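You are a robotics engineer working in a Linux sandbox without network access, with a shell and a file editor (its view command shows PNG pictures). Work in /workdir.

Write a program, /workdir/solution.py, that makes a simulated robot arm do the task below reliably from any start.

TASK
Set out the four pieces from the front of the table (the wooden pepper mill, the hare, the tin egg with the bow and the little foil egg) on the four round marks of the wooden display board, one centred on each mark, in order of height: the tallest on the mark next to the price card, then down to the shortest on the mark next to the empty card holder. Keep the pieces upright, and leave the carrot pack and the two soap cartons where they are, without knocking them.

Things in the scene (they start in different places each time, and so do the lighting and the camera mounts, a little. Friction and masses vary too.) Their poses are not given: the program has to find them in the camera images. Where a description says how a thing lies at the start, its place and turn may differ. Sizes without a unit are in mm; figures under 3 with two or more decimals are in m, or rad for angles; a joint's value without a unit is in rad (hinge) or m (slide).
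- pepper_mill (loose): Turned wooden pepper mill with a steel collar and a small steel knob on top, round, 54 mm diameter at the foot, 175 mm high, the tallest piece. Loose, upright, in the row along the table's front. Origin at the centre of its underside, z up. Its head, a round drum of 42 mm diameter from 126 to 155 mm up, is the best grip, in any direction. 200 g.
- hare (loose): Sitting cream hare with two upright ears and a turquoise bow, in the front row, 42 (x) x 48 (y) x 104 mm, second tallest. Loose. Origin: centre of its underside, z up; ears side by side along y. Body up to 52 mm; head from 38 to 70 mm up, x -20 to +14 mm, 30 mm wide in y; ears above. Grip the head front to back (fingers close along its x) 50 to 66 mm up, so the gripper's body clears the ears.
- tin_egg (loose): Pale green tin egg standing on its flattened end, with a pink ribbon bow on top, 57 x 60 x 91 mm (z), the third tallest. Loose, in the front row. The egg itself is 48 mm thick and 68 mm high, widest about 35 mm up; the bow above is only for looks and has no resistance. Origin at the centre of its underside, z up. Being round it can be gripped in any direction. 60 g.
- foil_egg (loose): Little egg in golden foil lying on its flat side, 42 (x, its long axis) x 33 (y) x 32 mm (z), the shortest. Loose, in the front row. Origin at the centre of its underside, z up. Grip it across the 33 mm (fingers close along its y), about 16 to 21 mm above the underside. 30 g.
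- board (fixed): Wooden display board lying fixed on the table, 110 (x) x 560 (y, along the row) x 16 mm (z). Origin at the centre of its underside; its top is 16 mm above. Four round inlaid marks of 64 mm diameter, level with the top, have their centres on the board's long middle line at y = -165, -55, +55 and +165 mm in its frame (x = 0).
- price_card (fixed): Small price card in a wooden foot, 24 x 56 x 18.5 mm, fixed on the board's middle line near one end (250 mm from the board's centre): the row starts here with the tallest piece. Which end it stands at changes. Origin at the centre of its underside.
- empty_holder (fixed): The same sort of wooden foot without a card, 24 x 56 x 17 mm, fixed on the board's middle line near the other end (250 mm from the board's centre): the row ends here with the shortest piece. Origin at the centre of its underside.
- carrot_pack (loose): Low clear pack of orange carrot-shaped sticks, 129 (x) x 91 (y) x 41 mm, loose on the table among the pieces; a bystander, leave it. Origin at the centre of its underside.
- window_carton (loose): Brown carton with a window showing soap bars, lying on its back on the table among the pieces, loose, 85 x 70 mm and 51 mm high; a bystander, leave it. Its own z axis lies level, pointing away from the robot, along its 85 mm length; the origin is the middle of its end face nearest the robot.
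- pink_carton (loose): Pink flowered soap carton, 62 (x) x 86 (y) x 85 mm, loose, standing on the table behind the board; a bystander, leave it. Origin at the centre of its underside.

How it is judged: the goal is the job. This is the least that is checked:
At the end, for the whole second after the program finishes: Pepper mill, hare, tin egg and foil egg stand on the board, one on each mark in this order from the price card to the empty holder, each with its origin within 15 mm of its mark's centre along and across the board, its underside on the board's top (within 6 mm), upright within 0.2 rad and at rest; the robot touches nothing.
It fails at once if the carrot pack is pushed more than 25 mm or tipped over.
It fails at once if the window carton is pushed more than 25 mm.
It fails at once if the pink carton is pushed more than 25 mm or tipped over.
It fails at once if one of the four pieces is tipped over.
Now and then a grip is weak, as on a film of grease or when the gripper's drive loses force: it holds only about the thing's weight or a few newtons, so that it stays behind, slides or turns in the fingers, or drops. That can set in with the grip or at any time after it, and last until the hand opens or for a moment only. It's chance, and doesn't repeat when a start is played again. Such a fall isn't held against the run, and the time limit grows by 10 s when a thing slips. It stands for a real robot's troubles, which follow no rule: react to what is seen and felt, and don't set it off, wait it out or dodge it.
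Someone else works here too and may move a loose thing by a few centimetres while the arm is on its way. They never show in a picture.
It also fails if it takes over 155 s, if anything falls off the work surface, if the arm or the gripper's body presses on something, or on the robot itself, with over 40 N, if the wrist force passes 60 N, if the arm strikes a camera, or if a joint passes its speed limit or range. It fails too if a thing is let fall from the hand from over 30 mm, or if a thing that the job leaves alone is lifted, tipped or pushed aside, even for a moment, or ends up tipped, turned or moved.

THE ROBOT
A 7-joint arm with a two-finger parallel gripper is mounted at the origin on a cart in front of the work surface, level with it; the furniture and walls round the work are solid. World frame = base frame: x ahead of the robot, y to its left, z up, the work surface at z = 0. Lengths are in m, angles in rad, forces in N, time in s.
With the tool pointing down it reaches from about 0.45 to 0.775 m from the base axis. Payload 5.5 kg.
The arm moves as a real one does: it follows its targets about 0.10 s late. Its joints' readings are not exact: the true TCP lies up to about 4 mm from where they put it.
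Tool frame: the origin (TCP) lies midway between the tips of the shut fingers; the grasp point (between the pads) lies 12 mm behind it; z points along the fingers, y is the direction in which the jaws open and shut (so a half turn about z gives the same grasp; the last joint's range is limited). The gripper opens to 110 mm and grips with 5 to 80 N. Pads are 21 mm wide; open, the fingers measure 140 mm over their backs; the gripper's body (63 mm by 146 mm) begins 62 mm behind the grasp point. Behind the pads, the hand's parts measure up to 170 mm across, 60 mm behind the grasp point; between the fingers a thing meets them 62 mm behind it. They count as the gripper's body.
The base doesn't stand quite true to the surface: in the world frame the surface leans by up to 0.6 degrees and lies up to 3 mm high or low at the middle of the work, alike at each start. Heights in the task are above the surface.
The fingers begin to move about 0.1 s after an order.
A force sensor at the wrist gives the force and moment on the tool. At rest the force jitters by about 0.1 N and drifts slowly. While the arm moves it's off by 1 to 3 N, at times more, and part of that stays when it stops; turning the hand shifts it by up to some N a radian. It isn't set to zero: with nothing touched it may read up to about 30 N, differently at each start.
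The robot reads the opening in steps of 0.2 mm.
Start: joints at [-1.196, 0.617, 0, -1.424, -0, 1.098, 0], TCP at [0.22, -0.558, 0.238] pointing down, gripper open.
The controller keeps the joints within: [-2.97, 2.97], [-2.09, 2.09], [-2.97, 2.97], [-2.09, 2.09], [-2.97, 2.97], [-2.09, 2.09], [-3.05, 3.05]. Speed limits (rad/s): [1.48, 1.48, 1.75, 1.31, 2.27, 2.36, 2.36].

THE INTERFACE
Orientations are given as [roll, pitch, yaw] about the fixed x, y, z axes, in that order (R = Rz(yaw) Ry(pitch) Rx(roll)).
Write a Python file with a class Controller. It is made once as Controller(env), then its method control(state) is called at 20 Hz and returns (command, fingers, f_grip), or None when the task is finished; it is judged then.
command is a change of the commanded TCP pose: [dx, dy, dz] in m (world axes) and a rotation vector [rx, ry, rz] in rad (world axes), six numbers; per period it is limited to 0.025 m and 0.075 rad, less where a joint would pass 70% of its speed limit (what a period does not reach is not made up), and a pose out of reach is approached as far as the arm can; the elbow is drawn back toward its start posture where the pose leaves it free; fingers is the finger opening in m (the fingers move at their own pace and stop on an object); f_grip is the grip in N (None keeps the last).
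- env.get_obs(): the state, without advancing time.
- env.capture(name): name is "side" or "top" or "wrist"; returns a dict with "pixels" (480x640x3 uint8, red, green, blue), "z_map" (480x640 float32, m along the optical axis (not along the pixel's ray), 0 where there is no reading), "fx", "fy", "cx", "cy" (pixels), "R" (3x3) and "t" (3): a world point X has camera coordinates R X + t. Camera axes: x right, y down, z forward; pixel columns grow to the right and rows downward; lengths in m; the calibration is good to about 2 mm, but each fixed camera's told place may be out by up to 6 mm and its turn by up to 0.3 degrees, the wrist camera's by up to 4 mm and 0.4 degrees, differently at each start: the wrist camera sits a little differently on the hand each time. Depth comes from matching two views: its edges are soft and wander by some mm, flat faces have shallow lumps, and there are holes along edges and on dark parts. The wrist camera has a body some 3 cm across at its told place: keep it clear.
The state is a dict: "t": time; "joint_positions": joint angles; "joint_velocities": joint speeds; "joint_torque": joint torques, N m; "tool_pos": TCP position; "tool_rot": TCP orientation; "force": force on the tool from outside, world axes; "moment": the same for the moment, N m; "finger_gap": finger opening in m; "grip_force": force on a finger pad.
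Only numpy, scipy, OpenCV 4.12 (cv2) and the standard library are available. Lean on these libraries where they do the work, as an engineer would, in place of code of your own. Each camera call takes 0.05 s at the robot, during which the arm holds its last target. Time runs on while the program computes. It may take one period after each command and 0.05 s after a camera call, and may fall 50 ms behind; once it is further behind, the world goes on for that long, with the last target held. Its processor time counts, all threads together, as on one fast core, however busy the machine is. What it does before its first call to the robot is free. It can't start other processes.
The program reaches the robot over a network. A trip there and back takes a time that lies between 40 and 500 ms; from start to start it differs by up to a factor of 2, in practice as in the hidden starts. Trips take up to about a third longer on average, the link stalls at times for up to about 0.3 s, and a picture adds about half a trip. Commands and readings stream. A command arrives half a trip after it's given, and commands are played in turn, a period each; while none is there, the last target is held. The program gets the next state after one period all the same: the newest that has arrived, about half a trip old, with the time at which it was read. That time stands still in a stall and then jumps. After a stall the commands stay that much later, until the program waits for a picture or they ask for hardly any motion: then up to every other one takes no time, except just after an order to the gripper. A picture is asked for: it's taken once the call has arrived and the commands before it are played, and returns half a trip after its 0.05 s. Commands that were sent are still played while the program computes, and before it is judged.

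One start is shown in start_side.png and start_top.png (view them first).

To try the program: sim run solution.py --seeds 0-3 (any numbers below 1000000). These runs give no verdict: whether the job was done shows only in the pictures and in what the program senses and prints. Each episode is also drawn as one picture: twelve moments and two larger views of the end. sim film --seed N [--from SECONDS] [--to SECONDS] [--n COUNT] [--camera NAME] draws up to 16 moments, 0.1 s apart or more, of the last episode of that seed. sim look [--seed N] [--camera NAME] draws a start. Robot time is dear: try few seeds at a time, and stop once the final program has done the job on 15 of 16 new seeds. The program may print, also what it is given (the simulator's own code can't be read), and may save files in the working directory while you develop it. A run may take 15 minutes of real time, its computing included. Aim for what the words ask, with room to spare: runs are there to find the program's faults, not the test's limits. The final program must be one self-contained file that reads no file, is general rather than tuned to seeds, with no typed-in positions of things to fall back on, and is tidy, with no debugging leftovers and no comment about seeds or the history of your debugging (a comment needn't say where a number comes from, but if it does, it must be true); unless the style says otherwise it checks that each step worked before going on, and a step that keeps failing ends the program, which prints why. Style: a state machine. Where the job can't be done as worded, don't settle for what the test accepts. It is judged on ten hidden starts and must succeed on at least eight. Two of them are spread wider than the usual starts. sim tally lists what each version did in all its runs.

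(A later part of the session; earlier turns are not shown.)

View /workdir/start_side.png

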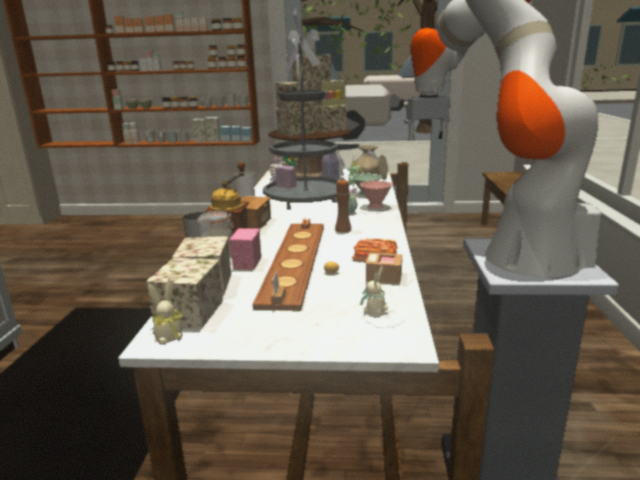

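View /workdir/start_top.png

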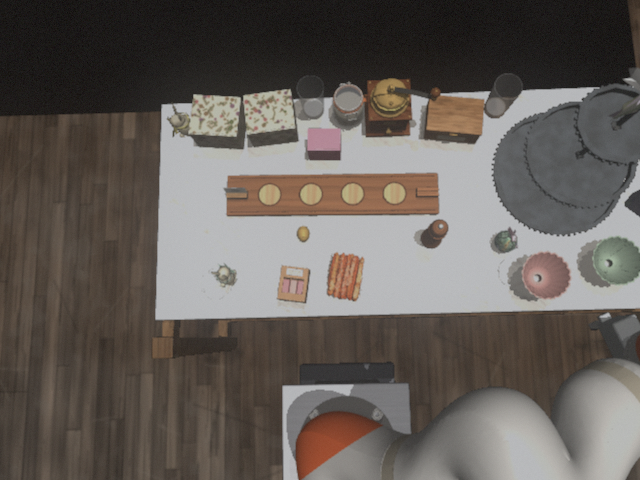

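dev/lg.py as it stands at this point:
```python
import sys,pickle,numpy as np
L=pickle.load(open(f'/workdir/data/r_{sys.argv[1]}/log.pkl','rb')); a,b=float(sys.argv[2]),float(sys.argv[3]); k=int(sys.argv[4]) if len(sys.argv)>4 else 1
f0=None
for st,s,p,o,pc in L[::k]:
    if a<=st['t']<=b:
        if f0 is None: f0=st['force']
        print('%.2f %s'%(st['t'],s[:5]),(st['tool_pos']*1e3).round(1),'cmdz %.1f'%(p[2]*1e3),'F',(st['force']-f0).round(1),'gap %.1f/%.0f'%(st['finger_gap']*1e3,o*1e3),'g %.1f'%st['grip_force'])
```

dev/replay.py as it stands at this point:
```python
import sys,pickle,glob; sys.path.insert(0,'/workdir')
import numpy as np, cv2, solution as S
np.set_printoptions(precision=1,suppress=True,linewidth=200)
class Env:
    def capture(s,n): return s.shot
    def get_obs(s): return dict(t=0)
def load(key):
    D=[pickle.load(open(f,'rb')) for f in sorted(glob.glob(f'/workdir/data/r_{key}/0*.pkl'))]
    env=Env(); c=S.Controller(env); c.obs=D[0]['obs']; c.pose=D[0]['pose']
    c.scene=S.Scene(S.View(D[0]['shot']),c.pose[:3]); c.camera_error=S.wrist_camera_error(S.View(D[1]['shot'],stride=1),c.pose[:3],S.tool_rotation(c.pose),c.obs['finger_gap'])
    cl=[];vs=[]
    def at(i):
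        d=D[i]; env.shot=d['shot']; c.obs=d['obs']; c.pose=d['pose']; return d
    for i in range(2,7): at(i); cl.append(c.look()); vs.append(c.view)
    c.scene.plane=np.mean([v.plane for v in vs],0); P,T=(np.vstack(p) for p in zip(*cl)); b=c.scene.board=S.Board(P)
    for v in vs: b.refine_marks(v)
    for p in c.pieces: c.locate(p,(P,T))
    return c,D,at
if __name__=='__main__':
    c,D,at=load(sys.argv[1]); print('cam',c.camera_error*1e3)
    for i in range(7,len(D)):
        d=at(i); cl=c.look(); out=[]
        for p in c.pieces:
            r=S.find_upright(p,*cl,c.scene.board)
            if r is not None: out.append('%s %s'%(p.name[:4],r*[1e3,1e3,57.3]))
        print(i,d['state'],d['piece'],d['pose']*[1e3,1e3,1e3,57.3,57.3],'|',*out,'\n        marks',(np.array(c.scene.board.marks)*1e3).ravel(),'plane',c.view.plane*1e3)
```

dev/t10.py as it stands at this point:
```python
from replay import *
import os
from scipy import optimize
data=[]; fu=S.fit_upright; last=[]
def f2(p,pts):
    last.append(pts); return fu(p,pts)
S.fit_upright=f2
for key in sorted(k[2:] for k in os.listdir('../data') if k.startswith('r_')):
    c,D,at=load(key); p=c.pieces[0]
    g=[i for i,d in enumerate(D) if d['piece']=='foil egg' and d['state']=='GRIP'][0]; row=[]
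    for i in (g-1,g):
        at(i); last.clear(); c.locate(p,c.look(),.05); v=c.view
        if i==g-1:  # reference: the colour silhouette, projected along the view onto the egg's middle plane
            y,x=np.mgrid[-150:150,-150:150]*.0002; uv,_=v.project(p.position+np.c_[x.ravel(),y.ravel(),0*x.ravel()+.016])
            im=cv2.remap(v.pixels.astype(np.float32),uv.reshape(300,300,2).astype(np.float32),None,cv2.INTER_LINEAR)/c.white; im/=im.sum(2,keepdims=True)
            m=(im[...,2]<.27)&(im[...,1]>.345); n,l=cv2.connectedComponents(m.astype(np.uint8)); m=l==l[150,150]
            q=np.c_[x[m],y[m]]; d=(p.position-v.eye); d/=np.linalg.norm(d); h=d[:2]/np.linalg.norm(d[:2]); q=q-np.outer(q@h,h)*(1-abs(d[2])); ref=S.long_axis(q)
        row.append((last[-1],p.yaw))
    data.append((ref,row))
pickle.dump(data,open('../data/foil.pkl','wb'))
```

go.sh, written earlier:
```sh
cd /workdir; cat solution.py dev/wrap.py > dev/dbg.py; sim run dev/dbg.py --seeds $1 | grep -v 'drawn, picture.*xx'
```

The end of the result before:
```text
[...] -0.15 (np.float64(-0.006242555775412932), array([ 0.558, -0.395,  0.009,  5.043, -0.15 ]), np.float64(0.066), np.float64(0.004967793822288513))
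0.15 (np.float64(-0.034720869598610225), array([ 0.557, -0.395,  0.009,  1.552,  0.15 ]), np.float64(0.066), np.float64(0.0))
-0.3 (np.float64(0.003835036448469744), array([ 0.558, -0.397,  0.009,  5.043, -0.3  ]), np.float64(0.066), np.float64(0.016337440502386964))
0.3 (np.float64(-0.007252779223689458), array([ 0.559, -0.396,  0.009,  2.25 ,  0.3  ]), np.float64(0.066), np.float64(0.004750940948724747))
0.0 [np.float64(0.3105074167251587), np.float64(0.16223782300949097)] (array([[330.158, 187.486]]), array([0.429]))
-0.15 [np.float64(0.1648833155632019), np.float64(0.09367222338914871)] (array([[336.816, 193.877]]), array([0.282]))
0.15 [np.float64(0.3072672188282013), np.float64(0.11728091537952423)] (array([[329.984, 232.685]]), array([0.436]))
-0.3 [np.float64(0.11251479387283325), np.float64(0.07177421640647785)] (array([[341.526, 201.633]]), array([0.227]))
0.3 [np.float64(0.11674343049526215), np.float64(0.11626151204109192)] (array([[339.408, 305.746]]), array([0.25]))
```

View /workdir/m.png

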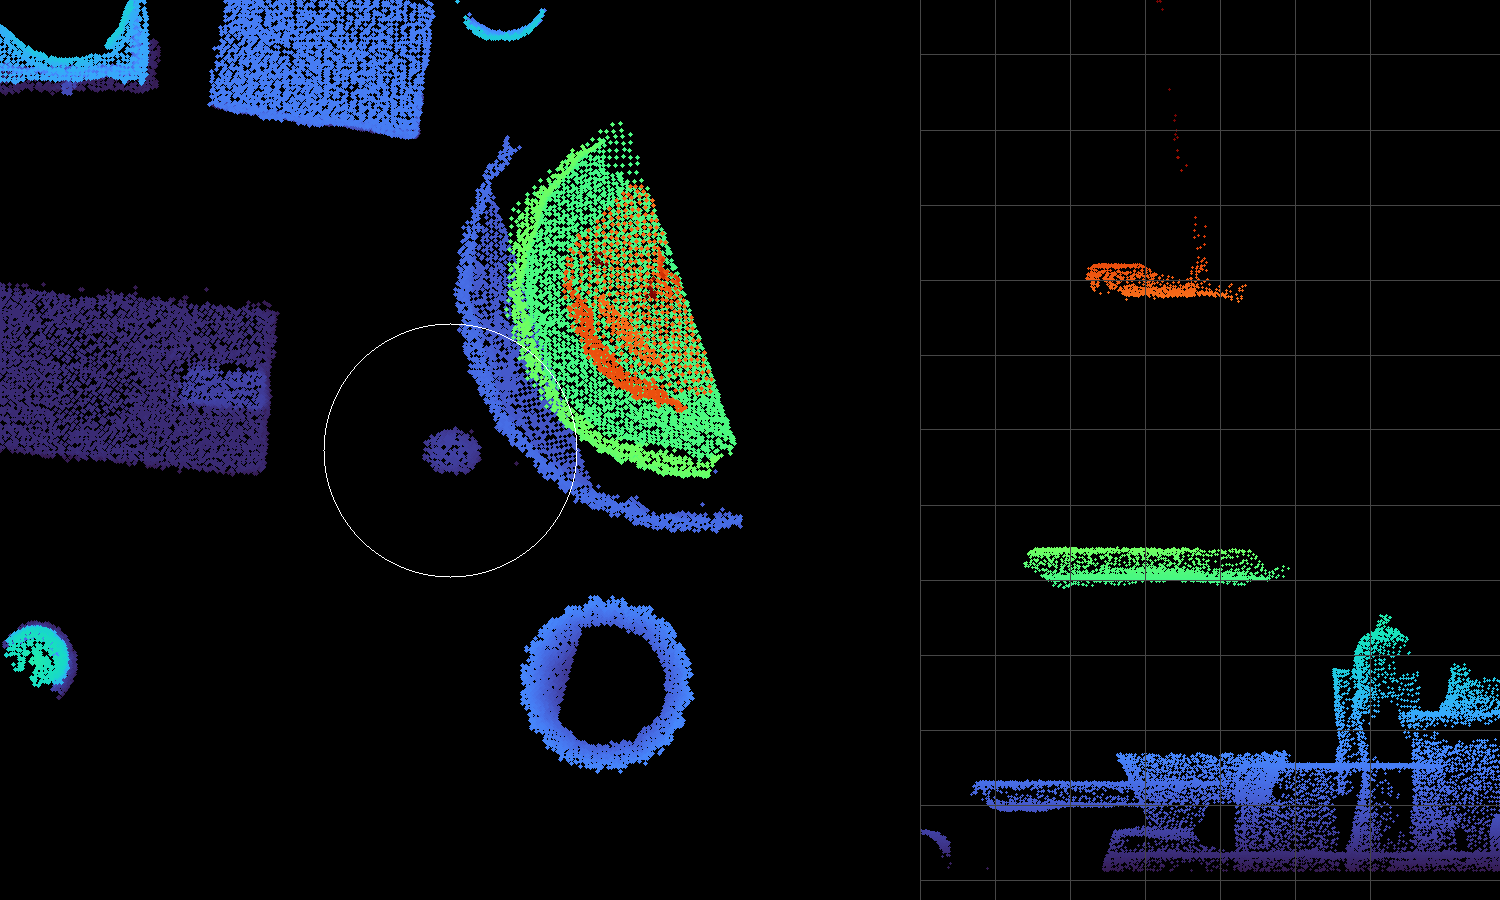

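```bash
cd /workdir && sh dev/go.sh 203; ls -t pics | head -1
```

```text
seed 203: ran (80.68 s, 1.91 s of it while the program computed)
  peaks (forces smoothed over 0.04 s; joint_speed as a share of its limit): {'wrist_N': 6.16, 'joint_speed': 0.55}; upsets: ['pepper_mill was moved 23 mm at 42.3 s']
  printed:
      23.8 s  tin egg: stands 0.2 mm from the centre of its mark
      39.5 s  hare: stands 0.6 mm from the centre of its mark
      55.4 s  pepper mill: stands 0.3 mm from the centre of its mark
      75.8 s  foil egg: stands 2.3 mm from the centre of its mark
      78.9 s  done: foil egg 4.5 mm off, tin egg 1.0 mm off, hare 1.3 mm off, pepper mill 0.3 mm off
    key 120147 trip 0.17 cpu 5.2 shots 34
1 run
film_58_203.png
```

```bash
cd /workdir && sim film --seed 203 --from 56 --to 78 --n 12 --camera top; python3 dev/lg.py 120147 56 77 | awk 'NR%8==0' | cut -c1-200
```

View /workdir/pics/film_58_203.png

```text
picture: /workdir/pics/part_3_203.png
56.35 APPRO [634.6 173.3 225.8] cmdz 264.1 F [ 0.3 -1.7 -2.7] gap 65.9/66 g 0.0
56.75 APPRO [634.8 173.3 266.1] cmdz 266.3 F [0.1 0.9 0.4] gap 65.9/66 g 0.0
57.15 APPRO [633.7 166.  266.2] cmdz 266.3 F [-0.5  1.1 -0.5] gap 65.9/66 g 0.0
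57.56 APPRO [625.9 107.1 266.3] cmdz 266.3 F [ 0.   2.2 -1.3] gap 65.9/66 g 0.0
57.96 APPRO [616.3  35.1 266.3] cmdz 266.3 F [ 0.1 -1.  -0.2] gap 65.9/66 g 0.0
58.36 APPRO [606.3 -38.8 266.3] cmdz 266.3 F [ 0.1 -3.4 -1. ] gap 65.9/66 g 0.0
58.76 APPRO [ 596.1 -115.   266.2] cmdz 266.3 F [ 1.1 -0.1  0.2] gap 65.9/66 g 0.0
59.15 APPRO [ 586.  -190.7  266.2] cmdz 266.3 F [ 0.3  1.6 -2.1] gap 65.9/66 g 0.0
59.56 APPRO [ 575.5 -268.6  266.2] cmdz 266.3 F [-0.   1.5 -0.7] gap 65.9/66 g 0.0
59.96 APPRO [ 565.6 -342.1  266.2] cmdz 266.3 F [1.  2.4 1.4] gap 65.9/66 g 0.0
60.35 APPRO [ 558.7 -392.3  266.3] cmdz 266.3 F [ 0.4 -1.4 -0.7] gap 65.9/66 g 0.0
60.76 APPRO [ 558.3 -396.7  264.8] cmdz 224.4 F [0.2 0.7 1.7] gap 65.9/66 g 0.0
61.16 APPRO [ 558.2 -396.6  196.5] cmdz 172.4 F [ 0.8  1.7 -0.5] gap 65.9/66 g 0.0
61.96 APPRO [ 558.2 -396.6  172.4] cmdz 161.6 F [0.5 0.8 0. ] gap 65.9/66 g 0.0
62.37 APPRO [ 558.2 -396.9  140.2] cmdz 82.4 F [-1.  -2.1  0.4] gap 65.9/66 g 0.0
62.76 APPRO [ 557.2 -396.7   73.9] cmdz 71.8 F [ 0.   0.9 -1.9] gap 65.9/66 g 0.0
63.57 GRIP [ 557.9 -396.6   71.3] cmdz 47.5 F [1.3 1.  0.5] gap 65.9/66 g 0.0
63.97 GRIP [ 558.2 -396.7   32. ] cmdz 9.7 F [0.6 1.8 1.2] gap 65.9/66 g 0.0
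64.61 GRIP [ 558.2 -396.7    9.7] cmdz 9.7 F [0.6 0.5 0.1] gap 65.9/43 g 0.0
65.00 GRIP [ 558.2 -396.7    9.7] cmdz 9.7 F [ 0.4  0.4 -0. ] gap 40.6/33 g 0.0
65.40 GRIP [ 558.2 -396.7    9.7] cmdz 9.7 F [0.6 0.7 0.4] gap 33.3/0 g 10.0
66.09 LIFT [ 558.2 -396.7    9.7] cmdz 15.7 F [0.3 0.3 0.6] gap 33.3/0 g 10.0
66.48 LIFT [ 558.2 -396.7   20. ] cmdz 21.7 F [0.4 0.6 0.3] gap 33.3/0 g 10.0
67.34 CARRY [ 558.1 -396.5   24.1] cmdz 34.4 F [-0.2  0.1 -1.1] gap 33.3/0 g 10.0
67.74 CARRY [ 559.2 -378.5   34.2] cmdz 34.4 F [-0.2  1.2 -0.7] gap 33.3/0 g 10.0
68.14 CARRY [ 556.8 -347.1   34.3] cmdz 35.1 F [ 0.3  1.1 -0.5] gap 33.3/0 g 10.0
68.54 CARRY [ 550.9 -312.4   36.3] cmdz 37.7 F [ 1.4 -0.5  0. ] gap 33.3/0 g 10.0
68.94 CARRY [ 545.4 -275.2   37.8] cmdz 37.9 F [0.8 0.4 0.1] gap 33.3/0 g 10.0
69.34 CARRY [ 545.4 -237.8   37.9] cmdz 38.6 F [ 2.2 -1.  -1.2] gap 33.3/0 g 10.0
69.74 CARRY [ 555.9 -202.6   39.8] cmdz 41.3 F [-0.3  1.  -0.3] gap 33.3/0 g 10.0
70.13 CARRY [ 580.2 -172.1   39.6] cmdz 35.4 F [0.2 0.1 0.2] gap 33.3/0 g 10.0
70.53 CARRY [ 605.2 -154.1   34.7] cmdz 34.4 F [ 0.1  1.4 -1.2] gap 33.3/0 g 10.0
71.19 SET_D [ 605.9 -152.2   32.7] cmdz 24.7 F [-0.8  0.1  0.6] gap 33.3/0 g 10.0
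71.59 SET_D [ 605.9 -151.8   24.7] cmdz 24.7 F [-0.3  0.3 -0.6] gap 33.3/0 g 10.0
71.98 SET_D [ 605.9 -151.8   24.6] cmdz 24.3 F [-0.1  0.5 -0.4] gap 33.3/0 g 10.0
72.38 SET_D [ 605.9 -151.8   24.3] cmdz 24.3 F [-0.2  0.5 -0.4] gap 33.3/0 g 10.0
72.79 SET_D [ 605.9 -151.8   23.9] cmdz 23.9 F [-0.2  0.5 -0.7] gap 33.3/0 g 10.0
73.18 SET_D [ 605.9 -151.8   23.8] cmdz 23.5 F [-0.2  0.6 -0.1] gap 33.3/0 g 10.0
73.59 SET_D [ 605.9 -151.8   23.5] cmdz 23.2 F [-0.1  0.7 -0.2] gap 33.3/0 g 10.0
73.98 SET_D [ 605.9 -151.7   23.2] cmdz 23.1 F [-1.2  1.1  4.5] gap 33.3/0 g 10.0
74.39 RELEA [ 605.9 -151.7   23.2] cmdz 23.2 F [-1.   0.9  3.4] gap 33.3/37 g 10.0
74.79 RELEA [ 605.9 -151.8   23.2] cmdz 23.2 F [-0.3  0.4  0.2] gap 50.6/59 g 0.0
75.19 RELEA [ 605.7 -151.7   27.6] cmdz 59.2 F [ 0.1  0.8 -1.4] gap 58.8/59 g 0.0
75.59 RELEA [ 606.1 -151.8   69.6] cmdz 72.0 F [ 0.2 -0.2  1.8] gap 58.8/59 g 0.0
76.24 INSPE [ 605.9 -151.8   72. ] cmdz 83.2 F [-0.4  0.4 -0.4] gap 58.8/110 g 0.0
76.64 INSPE [ 605.9 -151.8  104.3] cmdz 132.0 F [-0.8  0.7  0.5] gap 109.4/110 g 0.0
```

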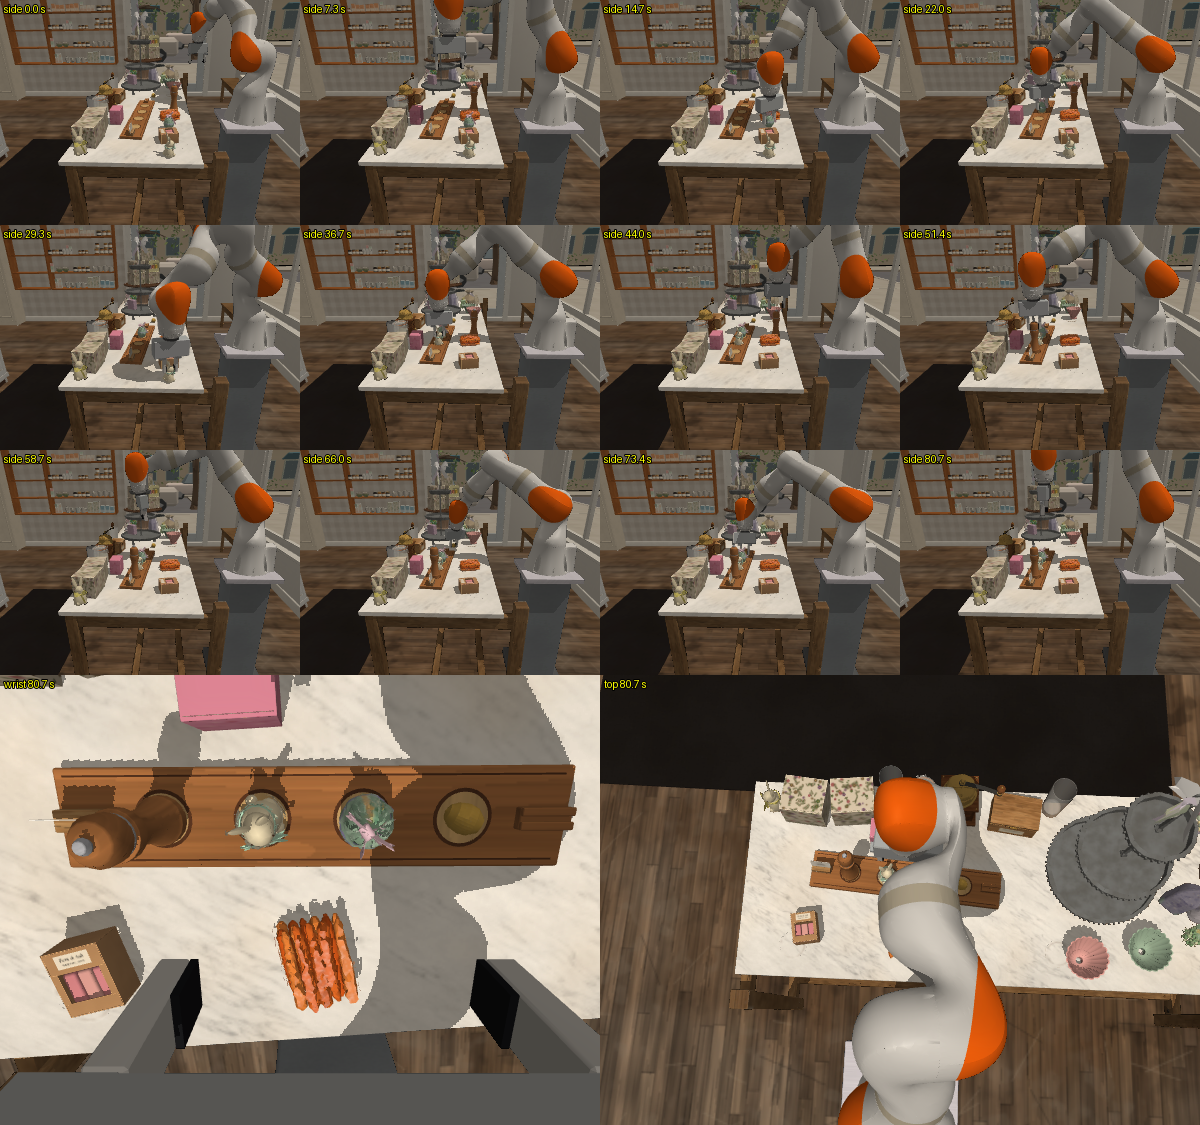

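```bash
cd /workdir && cat > dev/t10.py <<'EOF'
import sys; sys.path.insert(0,'/workdir/dev')
from replay import *
c,D,at=load('120147')
for i in range(7,len(D)):
    if D[i]['state'] in('APPROACH',) and D[i]['piece']=='foil egg': at(i); c.look()
for p in c.pieces: c.scene.forget(p)
base=c.scene.points.copy()
P=base[(base[:,2]>.03)&(base[:,1]<-.33)]
np.set_printoptions(precision=3)
c.pose=S.viewpoint(*S.SWEEP_OUT[-1])
for p in c.pieces:
  for x in (.44,.48,.52,.56,.60):
    y=-.25
    while S.distance(P,[x,y]).min()>p.radius+.012 and y>-.47: y-=.002
    out=[]
    for yaw in (np.arange(6)*np.pi/6 if p.grip_yaw is not None else [0]):
        p.position=np.array([x,y,.002]); p.yaw=yaw
        c.scene.outside=lambda piece: np.ones(len(base),bool)
        g,op,room=c.plan_grasp(p)
        out.append('%2.0f/%5.2f/%2.0f'%(room*1e3,g[4],np.degrees(p.skew(g[3]))))
    print(p.name,x,round(y,3),' | '.join(out))
EOF
python3 dev/t10.py
```

```text
foil egg 0.44 -0.416 14/ 0.30/50 | 16/ 0.30/20 | 17/ 0.30/ 0 | 17/ 0.30/10 | 15/ 0.30/40 | 12/ 0.30/60
foil egg 0.48 -0.452  0/ 0.00/ 0 |  1/ 0.00/ 0 |  0/ 0.00/ 0 |  0/ 0.00/ 0 |  0/ 0.00/ 0 |  0/ 0.00/ 0
foil egg 0.52 -0.426  3/ 0.15/ 0 |  0/ 0.00/ 0 |  0/ 0.00/ 0 |  0/ 0.00/ 0 |  0/ 0.00/ 0 |  0/ 0.00/ 0
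foil egg 0.56 -0.394 13/-0.30/60 | 12/-0.30/80 | 14/-0.30/50 | 15/-0.30/20 | 17/-0.30/ 0 | 16/-0.30/30
foil egg 0.6 -0.374 13/-0.30/60 | 13/-0.30/70 | 15/-0.30/40 | 17/-0.30/10 | 17/-0.30/ 0 | 16/-0.30/30
tin egg 0.44 -0.402 16/ 0.00/ 0
tin egg 0.48 -0.43 12/ 0.00/ 0
tin egg 0.52 -0.408 11/-0.15/ 0
tin egg 0.56 -0.378 15/ 0.30/ 0
tin egg 0.6 -0.362 17/-0.30/ 0
hare 0.44 -0.408 17/ 0.00/ 0 | 14/ 0.00/20 |  0/ 0.00/ 0 |  4/ 0.00/10 | 17/ 0.00/10 | 17/ 0.00/ 0
hare 0.48 -0.44  5/ 0.00/ 0 |  0/ 0.00/ 0 |  7/ 0.00/20 |  8/ 0.00/ 0 | 13/ 0.15/10 |  6/ 0.00/ 0
hare 0.52 -0.416 14/-0.30/20 | 11/ 0.30/20 | 11/ 0.30/ 0 |  7/ 0.15/ 0 |  0/ 0.00/ 0 |  0/ 0.00/ 0
hare 0.56 -0.384 17/-0.30/10 | 17/-0.30/ 0 | 10/ 0.30/ 0 |  6/ 0.30/20 |  0/ 0.00/ 0 |  7/-0.30/20
hare 0.6 -0.366 17/-0.30/ 0 | 17/-0.30/ 0 |  9/ 0.30/10 |  0/ 0.00/ 0 |  0/ 0.00/ 0 | 10/-0.30/20
pepper mill 0.44 -0.41 17/ 0.00/ 0
pepper mill 0.48 -0.442 17/ 0.00/ 0
pepper mill 0.52 -0.418 17/ 0.00/ 0
pepper mill 0.56 -0.386 17/ 0.00/ 0
pepper mill 0.6 -0.368 17/ 0.00/ 0
```

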